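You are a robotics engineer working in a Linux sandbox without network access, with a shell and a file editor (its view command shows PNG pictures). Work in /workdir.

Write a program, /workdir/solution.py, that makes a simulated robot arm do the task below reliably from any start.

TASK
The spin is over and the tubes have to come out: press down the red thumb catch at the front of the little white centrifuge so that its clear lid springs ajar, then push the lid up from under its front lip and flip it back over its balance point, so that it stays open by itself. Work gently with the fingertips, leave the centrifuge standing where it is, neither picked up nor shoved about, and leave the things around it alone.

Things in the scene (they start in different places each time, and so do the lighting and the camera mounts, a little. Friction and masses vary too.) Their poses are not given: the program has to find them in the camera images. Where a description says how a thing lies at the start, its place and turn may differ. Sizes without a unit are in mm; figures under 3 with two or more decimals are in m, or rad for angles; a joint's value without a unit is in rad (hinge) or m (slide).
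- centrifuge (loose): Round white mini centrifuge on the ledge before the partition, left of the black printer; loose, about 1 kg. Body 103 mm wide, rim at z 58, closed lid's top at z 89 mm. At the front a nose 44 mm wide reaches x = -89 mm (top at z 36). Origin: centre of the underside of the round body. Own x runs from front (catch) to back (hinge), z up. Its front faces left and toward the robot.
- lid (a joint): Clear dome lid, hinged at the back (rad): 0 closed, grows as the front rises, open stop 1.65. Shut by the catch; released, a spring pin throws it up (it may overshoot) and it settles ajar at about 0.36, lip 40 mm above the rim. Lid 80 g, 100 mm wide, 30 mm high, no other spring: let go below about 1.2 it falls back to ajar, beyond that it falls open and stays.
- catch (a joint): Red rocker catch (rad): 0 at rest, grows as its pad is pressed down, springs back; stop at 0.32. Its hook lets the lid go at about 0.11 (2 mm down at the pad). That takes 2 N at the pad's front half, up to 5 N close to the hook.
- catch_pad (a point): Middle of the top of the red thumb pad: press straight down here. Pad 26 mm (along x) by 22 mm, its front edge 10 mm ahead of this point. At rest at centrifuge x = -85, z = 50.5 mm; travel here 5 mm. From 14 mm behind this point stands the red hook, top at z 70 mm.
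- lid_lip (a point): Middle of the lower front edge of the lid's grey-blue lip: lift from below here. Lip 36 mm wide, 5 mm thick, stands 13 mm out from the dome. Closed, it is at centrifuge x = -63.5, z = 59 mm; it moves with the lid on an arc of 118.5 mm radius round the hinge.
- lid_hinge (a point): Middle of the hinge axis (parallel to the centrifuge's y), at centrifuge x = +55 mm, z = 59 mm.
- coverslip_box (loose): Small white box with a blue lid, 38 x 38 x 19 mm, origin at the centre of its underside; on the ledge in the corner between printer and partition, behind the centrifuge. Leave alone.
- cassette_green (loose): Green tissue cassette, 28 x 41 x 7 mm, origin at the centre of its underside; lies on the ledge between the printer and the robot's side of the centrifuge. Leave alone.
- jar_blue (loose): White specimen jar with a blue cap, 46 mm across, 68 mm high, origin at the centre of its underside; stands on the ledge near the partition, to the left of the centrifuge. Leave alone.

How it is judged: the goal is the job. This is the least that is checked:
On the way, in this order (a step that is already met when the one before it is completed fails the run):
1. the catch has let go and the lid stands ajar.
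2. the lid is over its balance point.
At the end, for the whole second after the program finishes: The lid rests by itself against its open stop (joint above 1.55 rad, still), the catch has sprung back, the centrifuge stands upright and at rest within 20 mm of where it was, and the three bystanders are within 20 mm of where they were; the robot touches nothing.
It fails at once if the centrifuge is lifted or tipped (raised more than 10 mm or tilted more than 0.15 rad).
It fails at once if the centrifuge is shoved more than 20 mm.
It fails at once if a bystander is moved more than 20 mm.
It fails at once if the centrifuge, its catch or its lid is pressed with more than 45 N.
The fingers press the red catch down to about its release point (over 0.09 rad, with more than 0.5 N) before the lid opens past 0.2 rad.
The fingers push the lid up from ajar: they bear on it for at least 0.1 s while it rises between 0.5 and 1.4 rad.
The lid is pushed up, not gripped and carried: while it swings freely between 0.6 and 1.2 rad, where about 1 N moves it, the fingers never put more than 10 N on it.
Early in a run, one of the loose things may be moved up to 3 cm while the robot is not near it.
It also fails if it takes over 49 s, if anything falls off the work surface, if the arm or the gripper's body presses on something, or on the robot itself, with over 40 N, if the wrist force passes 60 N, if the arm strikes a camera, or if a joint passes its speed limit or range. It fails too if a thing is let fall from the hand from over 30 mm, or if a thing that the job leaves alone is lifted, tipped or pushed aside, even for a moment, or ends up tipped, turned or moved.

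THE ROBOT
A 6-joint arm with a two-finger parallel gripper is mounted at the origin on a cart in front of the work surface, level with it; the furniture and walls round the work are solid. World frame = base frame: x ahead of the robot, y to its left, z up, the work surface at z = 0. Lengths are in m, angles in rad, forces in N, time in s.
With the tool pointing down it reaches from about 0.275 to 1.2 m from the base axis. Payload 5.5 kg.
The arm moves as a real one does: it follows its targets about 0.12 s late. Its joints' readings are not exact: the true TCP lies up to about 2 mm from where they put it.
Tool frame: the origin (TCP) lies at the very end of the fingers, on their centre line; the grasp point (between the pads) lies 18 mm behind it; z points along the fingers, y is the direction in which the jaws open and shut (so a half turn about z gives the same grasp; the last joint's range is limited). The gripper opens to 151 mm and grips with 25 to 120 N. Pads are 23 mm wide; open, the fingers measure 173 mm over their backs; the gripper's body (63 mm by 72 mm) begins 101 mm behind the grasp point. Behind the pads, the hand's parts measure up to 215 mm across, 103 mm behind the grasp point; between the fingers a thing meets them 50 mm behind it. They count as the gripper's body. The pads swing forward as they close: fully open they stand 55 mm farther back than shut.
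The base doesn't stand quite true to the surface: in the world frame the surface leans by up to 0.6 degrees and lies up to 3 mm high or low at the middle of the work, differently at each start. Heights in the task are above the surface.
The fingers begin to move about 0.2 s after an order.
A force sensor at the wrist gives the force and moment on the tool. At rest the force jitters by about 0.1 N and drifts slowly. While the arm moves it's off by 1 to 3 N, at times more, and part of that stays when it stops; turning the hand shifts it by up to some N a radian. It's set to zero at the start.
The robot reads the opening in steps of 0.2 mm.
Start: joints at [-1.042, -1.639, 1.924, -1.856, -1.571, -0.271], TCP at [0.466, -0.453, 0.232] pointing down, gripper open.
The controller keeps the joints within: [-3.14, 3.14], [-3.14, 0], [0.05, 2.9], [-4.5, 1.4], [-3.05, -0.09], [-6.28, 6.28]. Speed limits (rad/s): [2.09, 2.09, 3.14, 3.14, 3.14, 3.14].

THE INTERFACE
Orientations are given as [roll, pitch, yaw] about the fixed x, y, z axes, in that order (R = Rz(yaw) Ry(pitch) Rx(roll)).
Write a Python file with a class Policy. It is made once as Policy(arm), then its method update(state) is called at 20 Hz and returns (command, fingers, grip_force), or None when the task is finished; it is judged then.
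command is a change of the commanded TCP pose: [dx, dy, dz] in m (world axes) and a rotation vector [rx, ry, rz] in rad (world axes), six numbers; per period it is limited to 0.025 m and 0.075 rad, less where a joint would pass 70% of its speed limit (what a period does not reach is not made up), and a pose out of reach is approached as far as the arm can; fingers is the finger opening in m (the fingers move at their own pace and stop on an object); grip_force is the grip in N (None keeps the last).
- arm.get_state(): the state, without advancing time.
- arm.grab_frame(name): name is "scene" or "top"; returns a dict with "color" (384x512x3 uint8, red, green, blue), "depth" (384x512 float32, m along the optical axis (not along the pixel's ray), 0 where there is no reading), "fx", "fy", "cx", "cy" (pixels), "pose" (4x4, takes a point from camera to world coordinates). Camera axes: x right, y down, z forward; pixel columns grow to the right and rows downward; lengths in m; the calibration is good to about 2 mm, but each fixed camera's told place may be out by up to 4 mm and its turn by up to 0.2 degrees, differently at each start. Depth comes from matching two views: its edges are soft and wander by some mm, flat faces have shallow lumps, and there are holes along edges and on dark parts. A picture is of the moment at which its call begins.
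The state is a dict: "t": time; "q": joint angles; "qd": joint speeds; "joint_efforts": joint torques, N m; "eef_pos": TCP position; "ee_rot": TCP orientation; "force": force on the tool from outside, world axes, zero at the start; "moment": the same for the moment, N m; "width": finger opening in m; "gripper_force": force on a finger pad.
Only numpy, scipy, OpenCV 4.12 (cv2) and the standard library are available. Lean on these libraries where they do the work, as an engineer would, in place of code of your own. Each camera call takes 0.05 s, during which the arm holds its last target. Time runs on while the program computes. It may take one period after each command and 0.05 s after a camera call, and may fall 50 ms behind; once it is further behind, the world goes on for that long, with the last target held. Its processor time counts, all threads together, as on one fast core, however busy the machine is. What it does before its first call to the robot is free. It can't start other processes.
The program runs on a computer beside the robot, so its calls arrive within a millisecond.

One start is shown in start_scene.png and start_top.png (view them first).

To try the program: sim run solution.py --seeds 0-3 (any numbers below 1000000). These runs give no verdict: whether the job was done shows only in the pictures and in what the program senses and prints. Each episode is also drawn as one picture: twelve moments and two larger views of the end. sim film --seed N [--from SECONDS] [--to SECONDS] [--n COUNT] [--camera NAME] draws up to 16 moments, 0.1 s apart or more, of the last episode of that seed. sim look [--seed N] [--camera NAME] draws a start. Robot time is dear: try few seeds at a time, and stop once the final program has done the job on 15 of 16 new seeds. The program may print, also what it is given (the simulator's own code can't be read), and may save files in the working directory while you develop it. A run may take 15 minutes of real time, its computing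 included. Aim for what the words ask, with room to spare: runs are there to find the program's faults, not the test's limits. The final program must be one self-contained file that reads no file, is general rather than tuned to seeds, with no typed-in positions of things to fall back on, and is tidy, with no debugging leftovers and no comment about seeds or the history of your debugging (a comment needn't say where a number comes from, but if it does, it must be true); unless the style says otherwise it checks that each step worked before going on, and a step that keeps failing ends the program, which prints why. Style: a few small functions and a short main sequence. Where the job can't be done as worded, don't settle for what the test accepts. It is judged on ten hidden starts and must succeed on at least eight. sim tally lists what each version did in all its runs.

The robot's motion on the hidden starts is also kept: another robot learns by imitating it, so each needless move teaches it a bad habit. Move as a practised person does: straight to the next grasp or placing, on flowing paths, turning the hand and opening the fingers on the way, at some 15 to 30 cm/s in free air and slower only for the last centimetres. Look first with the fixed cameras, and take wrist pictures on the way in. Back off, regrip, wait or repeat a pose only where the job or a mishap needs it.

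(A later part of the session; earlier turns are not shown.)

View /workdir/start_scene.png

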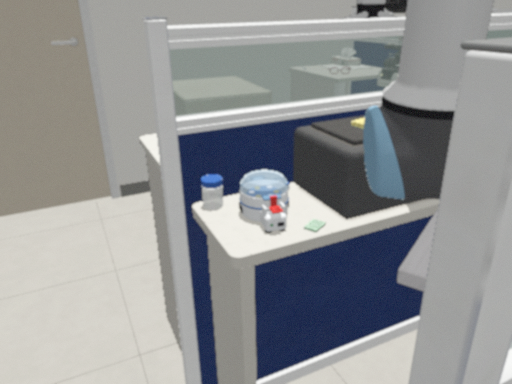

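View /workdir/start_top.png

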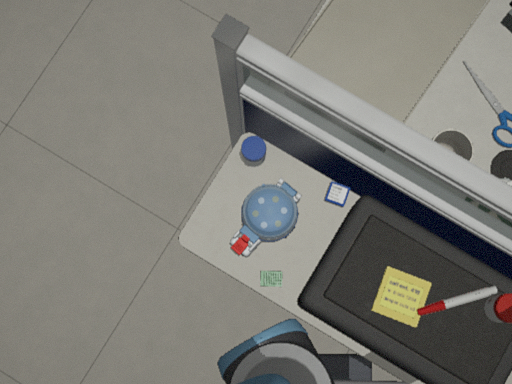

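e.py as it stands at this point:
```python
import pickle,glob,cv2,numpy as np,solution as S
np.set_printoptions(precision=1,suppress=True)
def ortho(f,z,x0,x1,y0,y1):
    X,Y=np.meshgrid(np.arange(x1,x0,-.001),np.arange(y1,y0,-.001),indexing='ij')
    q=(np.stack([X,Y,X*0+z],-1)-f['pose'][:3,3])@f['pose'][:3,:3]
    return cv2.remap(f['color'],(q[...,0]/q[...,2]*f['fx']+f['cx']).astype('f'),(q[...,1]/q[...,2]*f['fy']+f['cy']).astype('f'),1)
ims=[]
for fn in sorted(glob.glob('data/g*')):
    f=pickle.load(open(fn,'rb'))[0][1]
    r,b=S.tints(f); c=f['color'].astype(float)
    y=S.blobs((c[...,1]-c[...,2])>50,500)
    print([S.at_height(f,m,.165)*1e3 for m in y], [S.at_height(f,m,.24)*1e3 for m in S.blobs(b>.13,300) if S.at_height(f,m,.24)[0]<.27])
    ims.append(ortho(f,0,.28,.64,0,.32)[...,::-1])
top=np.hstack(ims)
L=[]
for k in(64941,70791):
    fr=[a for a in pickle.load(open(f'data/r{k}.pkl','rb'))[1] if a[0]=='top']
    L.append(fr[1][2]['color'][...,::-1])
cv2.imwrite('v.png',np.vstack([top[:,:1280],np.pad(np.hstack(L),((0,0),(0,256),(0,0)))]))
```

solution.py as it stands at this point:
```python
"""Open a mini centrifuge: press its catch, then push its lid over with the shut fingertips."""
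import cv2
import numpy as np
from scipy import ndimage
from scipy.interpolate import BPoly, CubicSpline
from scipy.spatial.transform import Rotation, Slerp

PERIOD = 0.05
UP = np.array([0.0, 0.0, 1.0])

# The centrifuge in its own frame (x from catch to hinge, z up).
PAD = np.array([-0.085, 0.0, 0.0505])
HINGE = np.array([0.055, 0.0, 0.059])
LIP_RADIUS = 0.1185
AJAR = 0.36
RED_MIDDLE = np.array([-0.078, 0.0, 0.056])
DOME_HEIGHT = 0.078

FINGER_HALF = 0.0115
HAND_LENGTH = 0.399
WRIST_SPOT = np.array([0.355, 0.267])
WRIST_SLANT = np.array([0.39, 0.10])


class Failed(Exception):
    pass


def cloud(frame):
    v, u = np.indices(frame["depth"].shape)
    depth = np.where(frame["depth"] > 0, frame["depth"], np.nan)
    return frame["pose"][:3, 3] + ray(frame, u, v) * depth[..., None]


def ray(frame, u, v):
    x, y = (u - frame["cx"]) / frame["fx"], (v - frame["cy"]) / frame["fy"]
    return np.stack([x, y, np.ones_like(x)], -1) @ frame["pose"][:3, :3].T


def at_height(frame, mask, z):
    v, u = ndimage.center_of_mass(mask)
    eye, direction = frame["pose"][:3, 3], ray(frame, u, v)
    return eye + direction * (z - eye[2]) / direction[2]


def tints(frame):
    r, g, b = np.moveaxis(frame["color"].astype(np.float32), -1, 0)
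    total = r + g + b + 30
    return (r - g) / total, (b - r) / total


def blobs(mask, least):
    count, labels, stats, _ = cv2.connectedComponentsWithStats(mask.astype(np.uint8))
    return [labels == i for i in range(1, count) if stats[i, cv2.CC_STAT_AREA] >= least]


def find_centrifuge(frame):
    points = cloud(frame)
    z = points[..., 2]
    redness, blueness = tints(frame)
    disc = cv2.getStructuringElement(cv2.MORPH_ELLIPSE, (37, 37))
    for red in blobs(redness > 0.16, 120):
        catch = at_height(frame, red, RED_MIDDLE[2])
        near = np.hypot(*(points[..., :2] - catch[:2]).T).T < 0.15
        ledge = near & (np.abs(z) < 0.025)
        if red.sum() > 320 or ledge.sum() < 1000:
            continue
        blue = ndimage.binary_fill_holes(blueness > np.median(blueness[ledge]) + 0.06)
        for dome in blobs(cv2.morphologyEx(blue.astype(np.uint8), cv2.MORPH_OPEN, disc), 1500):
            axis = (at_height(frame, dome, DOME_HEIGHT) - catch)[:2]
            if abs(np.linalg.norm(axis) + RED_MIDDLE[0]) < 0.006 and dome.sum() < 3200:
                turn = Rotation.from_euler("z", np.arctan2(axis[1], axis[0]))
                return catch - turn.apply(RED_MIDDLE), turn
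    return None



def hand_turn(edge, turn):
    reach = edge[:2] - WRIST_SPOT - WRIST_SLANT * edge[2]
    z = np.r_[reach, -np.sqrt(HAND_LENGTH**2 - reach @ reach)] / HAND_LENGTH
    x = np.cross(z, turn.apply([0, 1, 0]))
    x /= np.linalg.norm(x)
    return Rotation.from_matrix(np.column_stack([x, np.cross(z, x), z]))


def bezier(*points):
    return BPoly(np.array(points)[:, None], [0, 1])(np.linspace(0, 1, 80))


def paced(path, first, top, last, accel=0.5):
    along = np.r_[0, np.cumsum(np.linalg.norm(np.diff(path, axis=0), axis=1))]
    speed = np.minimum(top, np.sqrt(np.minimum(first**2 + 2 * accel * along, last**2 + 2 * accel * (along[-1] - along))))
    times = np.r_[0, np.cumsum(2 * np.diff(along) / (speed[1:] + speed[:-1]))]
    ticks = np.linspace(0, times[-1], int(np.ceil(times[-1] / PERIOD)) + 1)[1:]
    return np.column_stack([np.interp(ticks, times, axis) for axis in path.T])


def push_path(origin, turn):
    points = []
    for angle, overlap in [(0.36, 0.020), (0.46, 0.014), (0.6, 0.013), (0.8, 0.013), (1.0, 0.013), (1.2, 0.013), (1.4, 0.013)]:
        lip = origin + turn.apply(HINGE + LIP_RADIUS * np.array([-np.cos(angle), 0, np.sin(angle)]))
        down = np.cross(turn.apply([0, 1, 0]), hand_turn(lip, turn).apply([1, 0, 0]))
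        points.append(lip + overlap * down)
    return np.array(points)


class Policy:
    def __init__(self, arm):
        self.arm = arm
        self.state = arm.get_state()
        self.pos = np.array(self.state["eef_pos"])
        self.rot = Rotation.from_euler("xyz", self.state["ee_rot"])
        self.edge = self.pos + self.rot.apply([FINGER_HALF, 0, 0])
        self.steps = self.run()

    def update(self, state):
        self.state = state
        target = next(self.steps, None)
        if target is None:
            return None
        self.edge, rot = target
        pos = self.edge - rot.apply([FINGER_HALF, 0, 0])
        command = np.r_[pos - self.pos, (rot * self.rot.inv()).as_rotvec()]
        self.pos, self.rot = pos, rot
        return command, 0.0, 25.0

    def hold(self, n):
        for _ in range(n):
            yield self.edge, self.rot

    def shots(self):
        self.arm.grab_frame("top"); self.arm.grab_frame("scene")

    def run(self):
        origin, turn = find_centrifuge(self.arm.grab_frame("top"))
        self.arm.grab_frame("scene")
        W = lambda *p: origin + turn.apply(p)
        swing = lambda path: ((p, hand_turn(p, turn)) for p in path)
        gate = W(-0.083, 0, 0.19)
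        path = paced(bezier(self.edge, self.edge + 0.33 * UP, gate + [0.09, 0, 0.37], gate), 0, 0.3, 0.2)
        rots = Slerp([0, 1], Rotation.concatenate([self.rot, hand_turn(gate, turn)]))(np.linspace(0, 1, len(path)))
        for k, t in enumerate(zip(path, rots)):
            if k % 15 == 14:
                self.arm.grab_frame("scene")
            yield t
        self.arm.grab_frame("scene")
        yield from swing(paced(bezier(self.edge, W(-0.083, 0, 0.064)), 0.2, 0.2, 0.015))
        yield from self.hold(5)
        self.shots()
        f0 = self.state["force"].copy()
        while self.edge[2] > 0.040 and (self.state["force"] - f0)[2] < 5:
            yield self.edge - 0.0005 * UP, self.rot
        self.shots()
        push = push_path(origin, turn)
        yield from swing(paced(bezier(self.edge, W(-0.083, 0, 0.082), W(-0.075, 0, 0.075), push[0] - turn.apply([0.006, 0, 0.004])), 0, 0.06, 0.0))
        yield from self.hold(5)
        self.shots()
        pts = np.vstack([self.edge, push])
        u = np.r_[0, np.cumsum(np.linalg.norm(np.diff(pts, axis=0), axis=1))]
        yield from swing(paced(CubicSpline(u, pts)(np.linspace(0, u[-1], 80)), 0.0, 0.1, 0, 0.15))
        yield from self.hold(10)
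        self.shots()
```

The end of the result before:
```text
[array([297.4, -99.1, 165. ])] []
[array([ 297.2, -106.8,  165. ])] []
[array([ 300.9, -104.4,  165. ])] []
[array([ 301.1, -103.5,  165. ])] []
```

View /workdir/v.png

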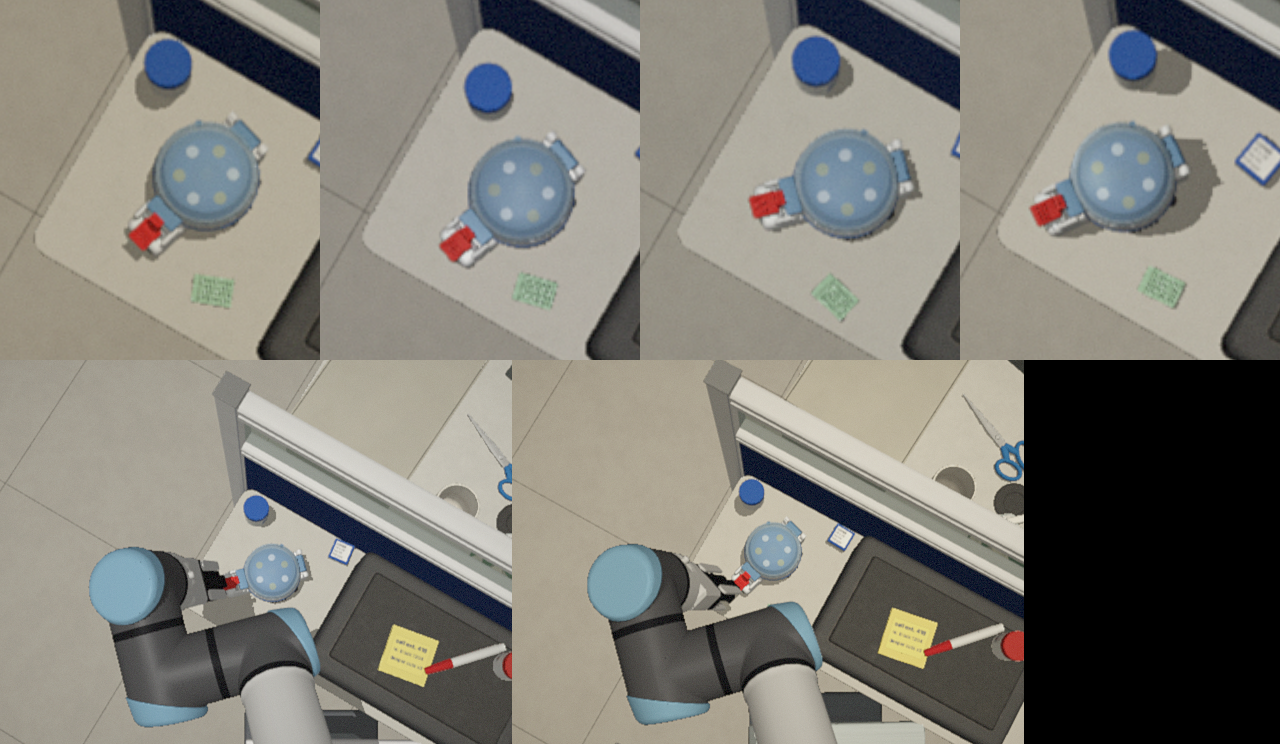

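```bash
cd /workdir; cat > e2.py <<'E'
import pickle,glob,cv2,sys,numpy as np,solution as S
from scipy.spatial.transform import Rotation as R
np.set_printoptions(precision=1,suppress=True)
for fn in sorted(glob.glob('data/r*')):
    fr=pickle.load(open(fn,'rb'))[1]; f=fr[0][2]; c=f['color'].astype(float)
    note=S.at_height(f,S.blobs((c[...,1]-c[...,2])>50,500)[0],.165)*1e3-[299.2,-103.5,165]
    o,t=S.find_centrifuge(f); print(fn,'note',note)
    for n,st,f in fr:
        P=S.cloud(f);L=(P-o)@t.as_matrix(); red,blue=S.tints(f); br=f['color'].mean(-1)
        ledge=(np.hypot(L[...,0],L[...,1])<.13)&(abs(L[...,2])<.025); z0=np.median(L[ledge][:,2])
        m=(abs(L[...,0]-.04)<.07)&(abs(L[...,1])<.04)&(L[...,2]<.18)&(br>.5*np.median(br[ledge]))
        out=[n,round(st['t'],2),'lid',m.sum(),(np.percentile(L[m][:,2]-z0,[80,90,95])*1e3)]
        if n=='top' and st['t']>1:
            r=R.from_euler('xyz',st['ee_rot']); cap=st['eef_pos']+r.apply([0,0,-.455])
            b=min(S.blobs(blue>.06,1500),key=lambda b:np.linalg.norm(S.at_height(f,b,cap[2])-cap))
            d=(S.at_height(f,b,cap[2])-cap)*1e3
            out+=['cap',b.sum(),d,d-note,'axis',r.apply([0,0,-100]),'z',(np.nanmedian(P[b][:,2])-z0-cap[2]).round(3)]
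        if n=='scene' and st['t']<4.5:
            m=(red>.16)&(np.linalg.norm(L-[-.08,0,.055],axis=-1)<.07)
            b=max(S.blobs(red>.16,30),key=lambda b:(b&m).sum())
            dm=(np.hypot(L[...,0],L[...,1])<.09)&(abs(L[...,2]-z0-.085)<.015)
            out+=[b.sum(),t.inv().apply(S.at_height(f,b,.056)-o)*1e3,dm.sum(),L[dm].mean(0)*1e3]
        print('  ',*out)
E
python3 e2.py
```

```text
data/r64941.pkl note [ 1.7 -0.9  0. ]
   top 0.0 lid 3196 [87.8 90.6 92.1]
   scene 0.05 lid 468 [89.3 90.  90.4] 133 [-74.4  -6.9  56. ] 824 [-21.5 -10.5  84.4]
   scene 0.8 lid 474 [88.4 89.3 90.1] 134 [-74.1  -6.7  56. ] 821 [-20.  -11.8  83.4]
   scene 1.6 lid 469 [88.7 89.8 90.4] 132 [-74.2  -6.8  56. ] 790 [-20.7 -10.7  83.5]
   scene 2.4 lid 471 [89.  90.3 91.2] 134 [-74.   -6.8  56. ] 821 [-21.  -11.   84.1]
   scene 3.2 lid 487 [89.1 90.3 90.9] 134 [-74.   -6.8  56. ] 828 [-20.3 -10.7  83.7]
   scene 3.8 lid 461 [88.7 89.4 89.7] 118 [-73.   -6.9  56. ] 823 [-20.7 -11.   83.7]
   top 4.95 lid 3265 [86.9 88.9 90.2] cap 4660 [ 3.5 -8.   0. ] [ 1.8 -7.2 -0. ] axis [-12.2  19.6  97.3] z -0.007
   scene 5.0 lid 251 [ 90.1  92.6 100.6]
   top 6.8 lid 3220 [108.8 112.1 114. ] cap 4492 [ 3.5 -7.9  0. ] [ 1.9 -7.1 -0. ] axis [-12.3  19.5  97.3] z -0.008
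   scene 6.85 lid 554 [100.  107.4 110.2]
   top 8.15 lid 3249 [108.  111.3 113.1] cap 4609 [ 3.6 -9.2  0. ] [ 2.  -8.3 -0. ] axis [-12.6  26.4  95.6] z -0.006
   scene 8.2 lid 649 [ 98.  106.9 110.6]
   top 10.85 lid 1163 [149.5 156.7 159.3] cap 4210 [  3.9 -13.1   0. ] [  2.3 -12.2  -0. ] axis [-10.   52.4  84.6] z -0.001
   scene 10.9 lid 2228 [120.7 137.5 150.5]
data/r70791.pkl note [-1.8  4.4  0. ]
   top 0.0 lid 3111 [84.8 87.  88.4]
   scene 0.05 lid 783 [86.3 87.5 88.1] 147 [-78.6   3.1  56. ] 742 [-13.2   5.7  77.4]
   scene 0.8 lid 760 [85.7 86.8 87.5] 147 [-78.8   3.1  56. ] 685 [-13.4   6.5  77.3]
   scene 1.6 lid 761 [85.8 86.7 87.3] 140 [-78.8   3.   56. ] 723 [-12.5   6.1  77.6]
   scene 2.4 lid 791 [85.8 87.  88.1] 143 [-79.3   3.1  56. ] 740 [-12.3   6.   77.5]
   scene 3.2 lid 819 [85.9 86.9 87.5] 148 [-78.8   3.   56. ] 729 [-11.8   5.6  77.6]
   scene 3.75 lid 808 [85.7 86.7 87.3] 147 [-78.5   3.   56. ] 710 [-12.6   7.4  77. ]
   top 4.9 lid 3111 [85.7 87.9 89.4] cap 4503 [-3.  -6.1  0. ] [ -1.1 -10.5  -0. ] axis [-5.  24.8 96.8] z -0.003
   scene 4.95 lid 390 [84.2 88.2 92.5]
   top 7.15 lid 3073 [108.2 111.3 113.2] cap 4304 [-2.9 -6.  -0. ] [ -1.1 -10.4  -0. ] axis [-5.1 24.7 96.8] z -0.003
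   scene 7.2 lid 362 [ 57.8 100.9 111.8]
   top 8.55 lid 3077 [108.3 111.5 113.7] cap 4510 [-2.2 -7.   0. ] [ -0.4 -11.4  -0. ] axis [-8.3 29.9 95.1] z -0.003
   scene 8.6 lid 669 [ 74.5 105.2 114.3]
   top 11.25 lid 1825 [131.8 147.3 153.7] cap 4481 [ -0.1 -10.5   0. ] [  1.7 -14.9  -0. ] axis [-16.5  49.9  85.1] z -0.0
   scene 11.3 lid 2278 [117.6 132.6 143.4]
```

```bash
cd /workdir; cat > solution.py <<'E'
"""Open the mini centrifuge: press its catch, then push its lid over with the shut fingertips.

Paths are those of the "edge": the edge of the fingertips that faces the centrifuge.
"""
from typing import NamedTuple

import cv2
import numpy as np
from scipy import ndimage
from scipy.interpolate import BPoly, CubicSpline
from scipy.spatial.transform import Rotation, Slerp

PERIOD = 0.05
UP = np.array([0.0, 0.0, 1.0])

# The centrifuge, in its own frame (x from catch to hinge, z up).
HINGE = np.array([0.055, 0.0, 0.059])
LIP_RADIUS = 0.1185
RED_MIDDLE = np.array([-0.078, 0.0, 0.056])  # of pad and hook together
DOME_HEIGHT = 0.078
AJAR_TOP = 0.101  # a lid that stands higher than this has left the catch
OPEN_TOP = 0.132  # and one that stands higher than this, unheld, is open

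# The edge's places in that frame.
PRESS_X = -0.083  # the fingertips cover the pad's front half and clear the hook
LOOK_Z, HOVER_Z, TOUCH_Z, LOWEST_Z = 0.16, 0.064, 0.054, 0.038
OVER_HOOK = [(-0.082, 0.0, 0.066), (-0.074, 0.0, 0.0755), (-0.061, 0.0, 0.078)]
# Lid angle, how far the edge reaches below the lip, and how far it is to the side.
STROKE = [(0.36, 0.020, 0.0), (0.46, 0.0175, 0.0), (0.6, 0.0155, 0.0), (0.8, 0.0135, 0.0),
          (1.0, 0.013, 0.0), (1.2, 0.013, 0.0), (1.38, 0.011, 0.0), (1.47, -0.025, 0.0)]

# The robot. A wall runs close behind its shoulder: the upper arm stays clear of it
# while the wrist keeps to a steep line, so the hand swings below that line.
EDGE_IN_TOOL = np.array([0.0115, 0.0, 0.0])
HAND_LENGTH = 0.399  # wrist to fingertips
WRIST_SPOT = np.array([0.355, 0.267])  # the wrist's x, y with the fingertips at z = 0
WRIST_SLANT = np.array([0.39, 0.10])  # and their change with the fingertips' height

PRESS_SPEED = 0.015
TOUCH_FORCE, FIRM_FORCE, ABORT_FORCE = 1.3, 5.0, 25.0


class Failed(Exception):
    """A step did not work."""


class Body(NamedTuple):
    """The centrifuge's pose."""
    origin: np.ndarray
    turn: Rotation

    def world(self, points):
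        return self.origin + self.turn.apply(points)

    def local(self, points):
        return (points - self.origin) @ self.turn.as_matrix()


# Seeing

def ray(frame, u, v):
    x, y = (u - frame["cx"]) / frame["fx"], (v - frame["cy"]) / frame["fy"]
    return np.stack([x, y, np.ones_like(x)], -1) @ frame["pose"][:3, :3].T


def cloud(frame):
    """World point of each pixel, NaN where there is no depth."""
    v, u = np.indices(frame["depth"].shape)
    depth = np.where(frame["depth"] > 0, frame["depth"], np.nan)
    return frame["pose"][:3, 3] + ray(frame, u, v) * depth[..., None]


def at_height(frame, mask, z):
    """Where the ray through the middle of a mask meets the height z."""
    v, u = ndimage.center_of_mass(mask)
    eye, direction = frame["pose"][:3, 3], ray(frame, u, v)
    return eye + direction * (z - eye[2]) / direction[2]


def tints(frame):
    """Redness and blueness of each pixel."""
    r, g, b = np.moveaxis(frame["color"].astype(np.float32), -1, 0)
    total = r + g + b + 30
    return (r - g) / total, (b - r) / total


def blobs(mask, least, most):
    _, labels, stats, _ = cv2.connectedComponentsWithStats(mask.astype(np.uint8))
    return [labels == i for i, area in enumerate(stats[:, cv2.CC_STAT_AREA]) if least < area < most]


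def within(points, centre, radius):
    return np.hypot(points[..., 0] - centre[0], points[..., 1] - centre[1]) < radius


def ledge_near(points, centre):
    return within(points, centre, 0.14) & (np.abs(points[..., 2]) < 0.025)


def find_centrifuge(top):
    """Its pose from above: a red patch and a blue disc, the right distance apart."""
    points, (redness, blueness) = cloud(top), tints(top)
    disc = cv2.getStructuringElement(cv2.MORPH_ELLIPSE, (37, 37))
    for red in blobs(redness > 0.16, 110, 340):
        catch = at_height(top, red, RED_MIDDLE[2])
        ledge = ledge_near(points, catch)
        if ledge.sum() < 1000:
            continue
        blue = ndimage.binary_fill_holes(blueness > np.median(blueness[ledge]) + 0.06)
        for dome in blobs(cv2.morphologyEx(blue.astype(np.uint8), cv2.MORPH_OPEN, disc), 1400, 3400):
            x, y, _ = at_height(top, dome, DOME_HEIGHT) - catch
            if abs(np.hypot(x, y) + RED_MIDDLE[0]) < 0.008:
                turn = Rotation.from_euler("z", np.arctan2(y, x))
                return Body(catch - turn.apply(RED_MIDDLE), turn)
    raise Failed("the centrifuge is not to be seen from above")


def landmarks(scene, body):
    """The catch and the dome's crown, as the scene camera sees them near this pose."""
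    points, expected = cloud(scene), body.world(RED_MIDDLE)
    reds = [at_height(scene, red, RED_MIDDLE[2]) for red in blobs(tints(scene)[0] > 0.16, 50, 300)]
    reds = [red for red in reds if within(red, expected, 0.07)]
    if not reds:
        raise Failed("the catch is not to be seen from the side")
    catch = min(reds, key=lambda red: np.linalg.norm(red - expected))
    height = points[..., 2] - np.median(points[ledge_near(points, body.origin), 2])
    crown = within(points, body.origin + catch - expected, 0.075) & (np.abs(height - 0.087) < 0.013)
    if crown.sum() < 100:
        raise Failed("the lid is not to be seen from the side")
    return catch, points[crown].mean(axis=0)


def followed(body, before, after):
    """The pose, moved along with the landmarks if they have moved."""
    if np.linalg.norm(np.subtract(after, before), axis=1).max() < 0.004:
        return body
    old, new = (np.arctan2(*(crown - catch)[1::-1]) for catch, crown in (before, after))
    twist = Rotation.from_euler("z", new - old)
    return Body(after[0] + twist.apply(body.origin - before[0]), twist * body.turn)


def lid_top(frame, body):
    """How high the lid stands above the ledge. The fingertips and the wall are too dark to count."""
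    points = cloud(frame)
    x, y, z = np.moveaxis(body.local(points), -1, 0)
    ledge, light = ledge_near(points, body.origin), frame["color"].mean(axis=-1)
    lid = (np.abs(x - 0.04) < 0.07) & (np.abs(y) < 0.04) & (z < 0.18) & (light > 0.4 * np.median(light[ledge]))
    if lid.sum() < 100:
        raise Failed("the lid is not to be seen")
    return np.percentile(z[lid], 95) - np.median(z[ledge])


def crest(top, start, end):
    """The height of the tallest thing between two places."""
    points = cloud(top)
    between = np.any([within(points, spot, 0.05) for spot in np.linspace(start, end, 10)], axis=0)
    return np.percentile(points[between, 2], 99)


# Paths

def hand_turn(edge, body):
    """The hand pointing from the wrist's line to the edge, its side parallel to the lip."""
    reach = edge[:2] - WRIST_SPOT - WRIST_SLANT * edge[2]
    if np.linalg.norm(reach) > 0.8 * HAND_LENGTH:
        raise Failed("the centrifuge stands outside the room the arm has")
    z = np.r_[reach, -np.sqrt(HAND_LENGTH**2 - reach @ reach)] / HAND_LENGTH
    x = np.cross(z, body.turn.apply([0, 1, 0]))
    x /= np.linalg.norm(x)
    return Rotation.from_matrix(np.column_stack([x, np.cross(z, x), z]))


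def lengths(path):
    return np.r_[0, np.cumsum(np.linalg.norm(np.diff(path, axis=0), axis=1))]


def bezier(*points):
    return BPoly(np.array(points)[:, None], [0, 1])(np.linspace(0, 1, 100))


def paced(path, first, top, last, accel=0.5):
    """One point per period along a path, given the first, top and last speeds."""
    along = lengths(path)
    ramps = np.minimum(first**2 + 2 * accel * along, last**2 + 2 * accel * (along[-1] - along))
    speed = np.minimum(top, np.sqrt(ramps))
    times = np.r_[0, np.cumsum(2 * np.diff(along) / (speed[1:] + speed[:-1]))]
    ticks = np.linspace(0, times[-1], int(np.ceil(times[-1] / PERIOD)) + 1)[1:]
    return np.column_stack([np.interp(ticks, times, axis) for axis in path.T])


def stroke(start, body):
    """Over the hook, in below the lip, round the hinge with it, and up and away."""
    knots = [start, *body.world(OVER_HOOK[1:])]
    for angle, below, aside in STROKE:
        lip = body.world(HINGE + [-LIP_RADIUS * np.cos(angle), aside, LIP_RADIUS * np.sin(angle)])
        down_finger = np.cross(body.turn.apply([0, 1, 0]), hand_turn(lip, body).apply([1, 0, 0]))
        knots.append(lip + below * down_finger)
    along = lengths(knots)
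    samples = np.linspace(0, along[-1], 200)
    top_speed = np.interp(samples, along[[4, 6]], [0.06, 0.14])
    return paced(CubicSpline(along, knots)(samples), 0.06, top_speed, 0.0, accel=0.3)


class Policy:
    def __init__(self, arm):
        self.arm = arm
        self.state = arm.get_state()
        self.edge, self.rot = self.measured()
        self.step = np.zeros(3)
        self.targets = self.open_centrifuge()

    def update(self, state):
        self.state = state
        try:
            edge, rot = next(self.targets)
            if np.linalg.norm(state["force"]) > ABORT_FORCE:
                raise Failed("the hand ran into something")
        except StopIteration:
            return None
        except Failed as why:
            print(f"Stopping: {why}.")
            self.targets = iter(())
            edge, rot = self.measured()
        self.step = edge - self.edge
        shift = self.step - rot.apply(EDGE_IN_TOOL) + self.rot.apply(EDGE_IN_TOOL)
        command = np.r_[shift, (rot * self.rot.inv()).as_rotvec()]
        self.edge, self.rot = edge, rot
        return command, 0.0, 25.0

    def measured(self):
        rot = Rotation.from_euler("xyz", self.state["ee_rot"])
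        return self.state["eef_pos"] + rot.apply(EDGE_IN_TOOL), rot

    def glide(self, body, points, top, last):
        """Flow on from the present motion along a curve, turning the hand on the way."""
        path = paced(bezier(self.edge, *points), np.linalg.norm(self.step) / PERIOD, top, last)
        along = lengths(np.vstack([self.edge, path]))[1:]
        turning = Slerp([0, along[-1]], Rotation.concatenate([self.rot, hand_turn(path[-1], body)]))
        yield from zip(path, turning(along))

    def approach(self, body, top):
        """Arc over the partition and come down in front of the lid."""
        goal = body.world([PRESS_X, 0, LOOK_Z])
        apex = crest(top, self.edge, goal) + 0.08
        z = (8 * apex - self.edge[2] - goal[2]) / 6
        outward = 1.2 * goal[:2]  # a high hand must keep its distance from the base
        yield from self.glide(body, [np.r_[self.edge[:2], z], np.r_[outward, z], goal], 0.3, 0.18)

    def press(self, body, x, depth):
        """Press the pad in by depth, or until it is firm. Returns the height of first touch, if any."""
        hover = body.world([x, 0, HOVER_Z])
        yield from self.glide(body, [self.edge + 3 * self.step, hover + 0.04 * UP, hover], 0.2, PRESS_SPEED)
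        forces, touch = [], None
        while self.edge[2] > LOWEST_Z:
            edge = self.edge - PRESS_SPEED * PERIOD * UP
            yield edge, hand_turn(edge, body)
            forces.append(self.state["force"])
            if len(forces) < 8:  # the sensor is zeroed once the arm has finished braking
                continue
            force, z = np.linalg.norm(forces[-1] - np.mean(forces[4:8], axis=0)), self.measured()[0][2]
            touch = (touch or z) if force > TOUCH_FORCE else None
            if touch and (touch - z > depth or force > FIRM_FORCE):
                break
        return touch

    def release(self, first_body, first_marks):
        """Press the catch until the lid is seen ajar. Returns the pose, its height set by touch."""
        for x, depth in [(PRESS_X, 0.003), (PRESS_X + 0.004, 0.008), (PRESS_X - 0.004, 0.008)]:
            body = followed(first_body, first_marks, landmarks(self.arm.grab_frame("scene"), first_body))
            touch = yield from self.press(body, x, depth)
            if touch:
                body = Body(body.origin + np.clip(touch - TOUCH_Z, -0.005, 0.005) * UP, body.turn)
            yield from self.glide(body, [body.world(OVER_HOOK[0])], 0.06, 0.06)
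            if lid_top(self.arm.grab_frame("top"), body) > AJAR_TOP:
                return body
            print("The lid is still shut.")
            yield from self.glide(body, [body.world([PRESS_X, 0, LOOK_Z])], 0.2, 0.0)
        raise Failed("the catch does not let the lid go")

    def flip(self, body):
        """Push the lid over until it is seen standing open."""
        for attempt in range(3):
            if attempt:
                print("The lid did not stay open.")
                body = Body(body.world([0.004, 0, -0.001]), body.turn)
                way_back = body.world([(-0.1, 0, 0.2), (-0.095, 0, 0.12), OVER_HOOK[0]])
                yield from self.glide(body, way_back, 0.2, 0.0)
            for edge in stroke(self.edge, body):
                yield edge, hand_turn(edge, body)
            for _ in range(6):  # the arm catches up and the lid comes to rest
                yield self.edge, self.rot
            if lid_top(self.arm.grab_frame("scene"), body) > OPEN_TOP:
                return
        raise Failed("the lid does not stay open")

    def open_centrifuge(self):
        top = self.arm.grab_frame("top")
        body = find_centrifuge(top)
        marks = landmarks(self.arm.grab_frame("scene"), body)
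        yield from self.approach(body, top)
        body = yield from self.release(body, marks)
        yield from self.flip(body)
        print("The lid stands open.")
E
cat > mk.sh <<'E'
# logging copy of the solution; $1 = injected error along the centrifuge's x (mm), $2 = extra code
cat solution.py > dbg.py
cat >> dbg.py <<F

import pickle as _pk
_P = Policy; _f=find_centrifuge; _l=lid_top; _fo=followed; _ERR=${1:-0}
$2
def find_centrifuge(t):
    b=_f(t); print('pose',b.origin.round(3),b.turn.as_rotvec()[2].round(2)); return Body(b.world([_ERR/1e3,0,0]),b.turn)
def lid_top(f,b):
    v=_l(f,b); print('lid_top %.0f dz %.1f'%(v*1e3,b.origin[2]*1e3)); return v
def followed(b,x,y):
    n=_fo(b,x,y); print('marks moved',(np.linalg.norm(np.subtract(y,x),axis=1)*1e3).round(1),'body',((n.origin-b.origin)*1e3).round(1),(n.turn*b.turn.inv()).as_rotvec()[2].round(3)); return n
class _Arm:
    def __init__(s, a): s.a=a; s.frames=[]
    def get_state(s): return s.a.get_state()
    def grab_frame(s, n):
        st=s.a.get_state(); f=s.a.grab_frame(n); s.frames.append((n,st,f)); return f
class Policy(_P):
    def __init__(s, arm):
        s.log=[]; super().__init__(_Arm(arm))
    def update(s, st):
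        r=super().update(st); s.log.append((st,s.edge.copy()))
        if r is None:
            key='%d'%(abs(s.arm.frames[0][2]['pose'][:3,3]).sum()*1e6%1e5)+'_%d'%_ERR
            print('log',key); _pk.dump((s.log,s.arm.frames),open(f'/workdir/data/r{key}.pkl','wb'))
        return r
F
E
cat > an.py <<'E'
import pickle,sys,cv2,numpy as np,solution as S
np.set_printoptions(precision=1,suppress=True,linewidth=200)
rows=[]
for k in sys.argv[1:]:
    log,fr=pickle.load(open(f'data/r{k}.pkl','rb')); b=S.find_centrifuge(fr[0][2])
    T=np.array([s['t'] for s,_ in log]);F=b.turn.inv().apply([s['force'] for s,_ in log]);Q=np.array([s['q'] for s,_ in log])
    E=b.local(np.array([s['eef_pos']+S.Rotation.from_euler('xyz',s['ee_rot']).apply(S.EDGE_IN_TOOL) for s,_ in log]))*1e3
    i=np.argmin(E[:,2]); sc=[f for n,_,f in fr if n=='scene']
    red=lambda f:min((S.at_height(f,m,.056) for m in S.blobs(S.tints(f)[0]>.16,50,300)),key=lambda p:np.linalg.norm(p-b.world(S.RED_MIDDLE)))
    f0=F[i-18:i-13].mean(0); N=np.linalg.norm(F-f0,axis=1)
    s_,c_=np.sin(Q[:,0]+.524),np.cos(Q[:,0]+.524)
    print(k,'T %.1f low %.1f pressN %.1f pushN %.1f at z %.0f'%(T[-1],E[i,2],N[i-8:i+5].max(),N[i+10:-14].max(),E[i+10+N[i+10:-14].argmax(),2]),'shift',b.turn.inv().apply(red(sc[-1])-red(sc[1]))*1e3,'q1 %.3f tube %.0f'%(Q[:,0].max(),1e3*(.243-(.176*s_+.22*np.tan(-Q[:,1]-np.pi/2)*c_+.056)).min()),'gaps',T[1:][np.diff(T)>.06],np.diff(T)[np.diff(T)>.06]*100)
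    if len(sys.argv)<6: print('  ',' '.join('%.0f:%.1f'%(E[j,2],N[j]) for j in range(i-20,len(T)-14)))
    row=[]
    for n,st,f in (fr[0],fr[2],fr[-2],fr[-1]):
        q=np.linalg.inv(f['pose'])@np.r_[b.world([-.02,0,.085]),1];u,v=int(q[0]/q[2]*f['fx']+f['cx']),int(q[1]/q[2]*f['fy']+f['cy'])
        row.append(cv2.resize(np.ascontiguousarray(f['color'][v-80:v+80,u-80:u+80,::-1]),(220,220),interpolation=cv2.INTER_CUBIC))
    rows.append(np.hstack(row)); cv2.putText(rows[-1],k,(3,15),0,.5,(0,0,255))
if len(rows)%2: rows.append(rows[0]*0)
cv2.imwrite('v.png',np.vstack([np.hstack(rows[i:i+2]) for i in range(0,len(rows),2)]))
E
sh mk.sh -6; sim run dbg.py --seeds 0 ; sh mk.sh 6;  sim run dbg.py --seeds 0; python3 an.py 64941_-6 64941_6
```

```text
seed 0: ran (9.9 s)
  peaks (forces smoothed over 0.04 s; joint_speed as a share of its limit): {'wrist_N': 3.22, 'joint_speed': 0.33}
  printed:
    pose [0.449 0.115 0.   ] -1.32
    marks moved [1.7 1.2] body [0. 0. 0.] 0.0
    lid_top 115 dz -0.2
    lid_top 156 dz -0.2
    The lid stands open.
    log 64941_-6
seed 0 drawn, picture: /workdir/pics/film_8_0.png
1 run
seed 0: ran (9.75 s)
  peaks (forces smoothed over 0.04 s; joint_speed as a share of its limit): {'wrist_N': 3.66, 'joint_speed': 0.33}
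  printed:
    pose [0.449 0.115 0.   ] -1.32
    marks moved [1.7 1.2] body [0. 0. 0.] 0.0
    lid_top 112 dz 2.0
    lid_top 158 dz 2.0
    The lid stands open.
    log 64941_6
seed 0 drawn, picture: /workdir/pics/film_9_0.png
1 run
64941_-6 T 8.6 low 49.1 pressN 3.4 pushN 3.4 at z 113 shift [-0.6 -0.1  0. ] q1 0.269 tube 13 gaps [0.1 3.8 6. ] [15. 10. 10.]
   64:0.6 63:0.5 62:0.3 61:0.5 60:0.3 60:0.3 59:0.3 58:0.5 57:0.2 57:0.2 56:0.6 55:0.8 54:0.4 54:1.4 53:1.6 52:3.1 52:3.4 51:3.4 50:3.4 49:3.4 49:2.9 50:2.8 52:1.5 54:0.8 57:0.4 59:0.4 64:1.2 66:1.0 68:0.4 70:1.1 72:0.8 74:0.7 75:0.7 76:0.8 77:0.7 77:0.7 78:0.7 78:1.1 79:1.4 80:1.0 82:1.2 84:1.0 87:0.3 90:0.5 93:0.9 96:0.9 99:0.7 102:0.9 106:0.2 109:2.1 113:3.4 117:3.0 122:2.6 127:1.5 132:1.8 136:1.9 141:2.1 145:0.9 148:1.3 152:1.1 155:1.0 157:1.4 160:1.1 163:1.5 166:2.0
64941_6 T 8.4 low 51.4 pressN 4.2 pushN 3.3 at z 84 shift [2.2 0.3 0. ] q1 0.269 tube 13 gaps [0.1 3.8 5.8] [15. 10. 10.]
   69:1.4 67:0.8 65:0.8 64:0.3 63:0.2 62:0.5 61:0.8 60:0.3 60:0.5 59:0.3 58:0.2 57:0.3 57:1.3 56:1.9 55:2.7 55:3.0 54:3.2 53:3.0 52:3.6 52:4.2 51:2.6 52:2.1 54:2.2 56:0.9 59:0.7 62:0.5 66:0.6 68:0.5 70:0.9 73:1.0 75:1.5 76:0.6 78:1.0 79:0.7 79:0.6 80:0.9 80:1.2 81:0.6 81:1.1 82:2.5 84:3.3 86:1.9 89:1.3 92:0.9 95:0.9 98:0.3 101:0.8 104:0.8 108:1.1 111:0.5 115:0.5 119:0.6 124:0.7 129:1.4 133:0.7 138:1.4 143:0.6 147:1.2 150:1.3 154:1.5 157:0.3 160:1.0 162:1.3 165:2.2 168:2.8
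```

```bash
cd /workdir; sim film --seed 0 --from 5.2 --to 9.7 --n 16
```

```text
picture: /workdir/pics/part_0_0.png
```

View /workdir/pics/part_0_0.png

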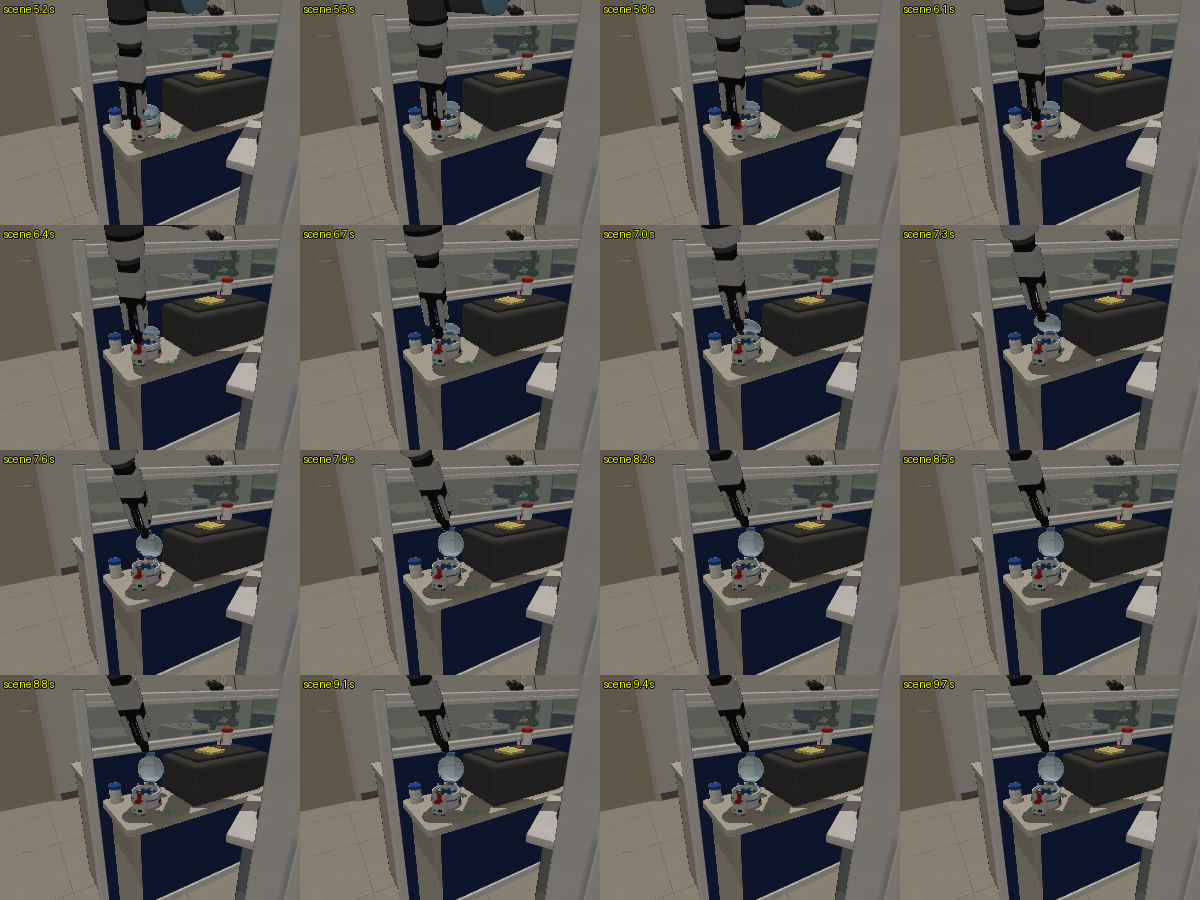

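```bash
cd /workdir; sh mk.sh -6; sim run dbg.py --seeds 1 | grep -v drawn; sim run dbg.py --seeds 3 | grep -v drawn; sh mk.sh 7;  sim run dbg.py --seeds 3| grep -v drawn; python3 an.py $(ls -t data | head -3 | sed 's/^r//;s/.pkl//')
```

```text
seed 1: ran (10.1 s)
  peaks (forces smoothed over 0.04 s; joint_speed as a share of its limit): {'wrist_N': 3.41, 'joint_speed': 0.33}
  printed:
    pose [0.457 0.114 0.   ] -0.82
    marks moved [0.  1.5] body [0. 0. 0.] 0.0
    lid_top 113 dz -5.0
    lid_top 155 dz -5.0
    The lid stands open.
    log 70791_-6
1 run
seed 3: ran (10.2 s)
  peaks (forces smoothed over 0.04 s; joint_speed as a share of its limit): {'wrist_N': 3.75, 'joint_speed': 0.33}
  printed:
    pose [0.438 0.117 0.   ] -0.93
    marks moved [0.4 1.4] body [0. 0. 0.] 0.0
    lid_top 115 dz -5.0
    lid_top 154 dz -5.0
    The lid stands open.
    log 50371_-6
1 run
seed 3: ran (9.95 s)
  peaks (forces smoothed over 0.04 s; joint_speed as a share of its limit): {'wrist_N': 4.09, 'joint_speed': 0.33}
  printed:
    pose [0.438 0.117 0.   ] -0.93
    marks moved [0.5 1.8] body [0. 0. 0.] 0.0
    lid_top 114 dz -3.2
    lid_top 160 dz -3.2
    The lid stands open.
    log 50371_7
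1 run
50371_7 T 8.6 low 46.8 pressN 3.5 pushN 9.0 at z 75 shift [ 6.2 -0.2  0. ] q1 0.268 tube 10 gaps [0.1 3.7 6. ] [15. 10. 10.]
   61:0.5 60:0.9 60:0.5 59:0.4 58:0.4 57:0.2 57:0.4 56:0.3 55:0.5 54:0.7 54:0.5 53:0.4 52:0.7 52:1.0 51:1.8 50:2.6 49:2.7 48:2.6 48:2.5 47:3.5 47:3.5 48:2.8 49:1.9 51:0.5 54:0.2 57:0.8 61:0.4 63:0.6 65:0.5 67:0.4 69:1.0 71:1.1 72:0.7 73:0.9 74:1.2 74:0.7 75:0.4 75:9.0 76:2.4 77:3.4 79:3.6 81:3.3 84:1.3 87:0.8 90:0.9 93:0.8 96:0.9 99:0.7 103:1.1 106:2.0 110:0.6 114:0.7 119:0.8 124:0.4 129:0.6 133:0.7 138:1.5 142:1.0 145:0.8 149:1.0 152:0.8 154:0.3 157:2.4 160:2.2 163:1.5
50371_-6 T 8.8 low 43.8 pressN 4.0 pushN 2.6 at z 147 shift [-0.6 -0.   0. ] q1 0.268 tube 10 gaps [0.1 3.8 6.2] [15. 10. 10.]
   58:0.6 57:0.8 57:0.3 56:0.1 55:0.3 54:0.3 54:0.1 53:0.3 52:0.3 51:0.6 51:0.5 50:0.6 49:0.1 49:0.9 48:2.0 47:2.9 46:3.9 45:3.8 45:3.8 44:4.0 44:3.6 45:3.0 47:1.8 49:1.0 52:0.3 54:0.5 59:1.0 61:0.6 63:1.4 65:1.3 68:0.5 69:0.9 71:0.6 71:1.6 72:1.1 73:1.0 73:1.2 74:0.6 74:0.9 76:1.1 78:0.9 80:0.7 83:0.6 85:1.0 88:1.5 91:0.6 95:0.7 98:0.7 101:0.8 105:1.2 109:1.1 113:1.2 118:1.1 122:0.7 127:0.8 132:0.3 136:0.9 140:2.1 144:1.6 147:2.6 150:1.7 153:0.9 155:0.5 158:0.7 162:1.2
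70791_-6 T 8.8 low 44.5 pressN 3.4 pushN 3.8 at z 109 shift [1.1 0.3 0. ] q1 0.266 tube 10 gaps [0.1 3.7 6.2] [15. 10. 10.]
   59:0.5 58:0.6 57:0.2 57:0.3 56:0.4 55:0.2 54:0.6 54:0.4 53:0.3 52:0.7 51:0.2 51:0.2 50:0.2 49:1.0 49:2.2 48:3.0 47:3.3 46:3.4 45:2.7 45:3.1 45:2.5 45:2.1 47:1.8 49:0.8 52:1.0 55:0.8 59:0.7 61:0.9 63:1.0 66:0.6 68:0.5 69:1.3 71:0.7 72:0.6 72:1.1 73:0.7 73:0.4 73:1.5 74:0.6 76:1.9 77:1.2 80:0.8 82:0.9 85:0.3 88:0.9 91:0.7 94:1.6 98:1.2 101:2.5 105:2.0 109:3.8 113:2.7 117:3.8 122:1.8 127:1.3 132:1.1 136:1.1 140:1.1 144:2.1 147:2.4 150:2.1 153:1.0 155:1.7 158:1.2 162:2.6
```

```bash
cd /workdir; python3 - <<'E'
s=open('solution.py').read()
a=s.index("OVER_HOOK = ");b=s.index("# The robot.")
s=s[:a]+'''OFF_PAD = (-0.082, 0.0, 0.066)
OVER_HOOK = [(-0.074, 0.0, 0.0755), (-0.063, 0.0, 0.078)]
# Lid angle, and how far the edge then reaches below the lip. That reach shrinks at first,
# so that friction draws the lip upward instead of jamming it toward the hinge.
STROKE = [(0.33, 0.0175), (0.46, 0.016), (0.6, 0.0145), (0.8, 0.013),
          (1.0, 0.013), (1.2, 0.013), (1.38, 0.011), (1.47, -0.025)]

'''+s[b:]
s=s.replace("OVER_HOOK[1:]","OVER_HOOK").replace("OVER_HOOK[0]","OFF_PAD").replace("angle, below, aside in","angle, below in")
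s=s.replace("HINGE + [-LIP_RADIUS * np.cos(angle), aside, LIP_RADIUS * np.sin(angle)]","HINGE + LIP_RADIUS * np.array([-np.cos(angle), 0, np.sin(angle)])")
open('solution.py','w').write(s)
E
sh mk.sh -6; sim run dbg.py --seeds 2 | grep -v drawn; sh mk.sh -15;  sim run dbg.py --seeds 0| grep -v drawn; python3 an.py $(ls -t data | head -2 | sed 's/^r//;s/.pkl//')
```

```text
seed 2: ran (10.25 s)
  peaks (forces smoothed over 0.04 s; joint_speed as a share of its limit): {'wrist_N': 3.89, 'joint_speed': 0.31}
  printed:
    pose [0.455 0.155 0.   ] -1.16
    marks moved [0.  1.6] body [0. 0. 0.] 0.0
    lid_top 112 dz -4.0
    lid_top 151 dz -4.0
    The lid stands open.
    log 48972_-6
1 run
seed 0: stopped at 13.81 s: the arm or the gripper's body pressed on something with over 40 N (arm upper on partition_mid_c2) (13.81 s)
  peaks (forces smoothed over 0.04 s; joint_speed as a share of its limit): {'wrist_N': 5.96, 'joint_speed': 0.32}
  printed:
    pose [0.449 0.115 0.   ] -1.32
    marks moved [1.3 1.9] body [0. 0. 0.] 0.0
    lid_top 92 dz 0.0
    The lid is still shut.
    marks moved [1.8 1.2] body [0. 0. 0.] 0.0
    lid_top 114 dz -1.7
    lid_top 112 dz -1.7
    The lid did not stay open.
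1 run
48972_-6 T 8.9 low 45.4 pressN 3.6 pushN 4.0 at z 115 shift [-0.3  0.1  0. ] q1 0.269 tube 12 gaps [0.1 3.9 6.3] [15. 10. 10.]
   60:0.2 59:0.5 58:0.4 57:0.6 57:0.4 56:0.4 55:0.5 54:0.3 54:0.2 53:0.6 52:0.3 51:0.6 51:0.6 50:2.2 49:2.5 49:3.0 48:2.9 47:3.3 46:3.6 46:3.4 45:3.5 46:2.8 48:2.5 50:0.3 53:0.8 56:0.7 60:0.9 62:1.3 64:0.8 66:1.0 69:0.5 70:0.9 72:0.9 73:0.8 73:0.8 74:1.1 74:1.4 75:0.6 76:0.3 77:0.4 80:0.8 82:0.4 85:0.5 88:1.1 91:0.2 94:0.5 97:0.5 100:1.6 103:2.1 107:3.7 111:3.5 115:4.0 120:3.6 124:1.9 129:1.8 134:0.9 138:1.9 142:1.7 145:2.1 148:1.2 151:1.9 154:1.5 156:2.3 159:1.1 163:1.1
50371_7 T 8.6 low 46.8 pressN 3.5 pushN 9.0 at z 75 shift [ 6.2 -0.2  0. ] q1 0.268 tube 10 gaps [0.1 3.7 6. ] [15. 10. 10.]
   61:0.5 60:0.9 60:0.5 59:0.4 58:0.4 57:0.2 57:0.4 56:0.3 55:0.5 54:0.7 54:0.5 53:0.4 52:0.7 52:1.0 51:1.8 50:2.6 49:2.7 48:2.6 48:2.5 47:3.5 47:3.5 48:2.8 49:1.9 51:0.5 54:0.2 57:0.8 61:0.4 63:0.6 65:0.5 67:0.4 69:1.0 71:1.1 72:0.7 73:0.9 74:1.2 74:0.7 75:0.4 75:9.0 76:2.4 77:3.4 79:3.6 81:3.3 84:1.3 87:0.8 90:0.9 93:0.8 96:0.9 99:0.7 103:1.1 106:2.0 110:0.6 114:0.7 119:0.8 124:0.4 129:0.6 133:0.7 138:1.5 142:1.0 145:0.8 149:1.0 152:0.8 154:0.3 157:2.4 160:2.2 163:1.5
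```

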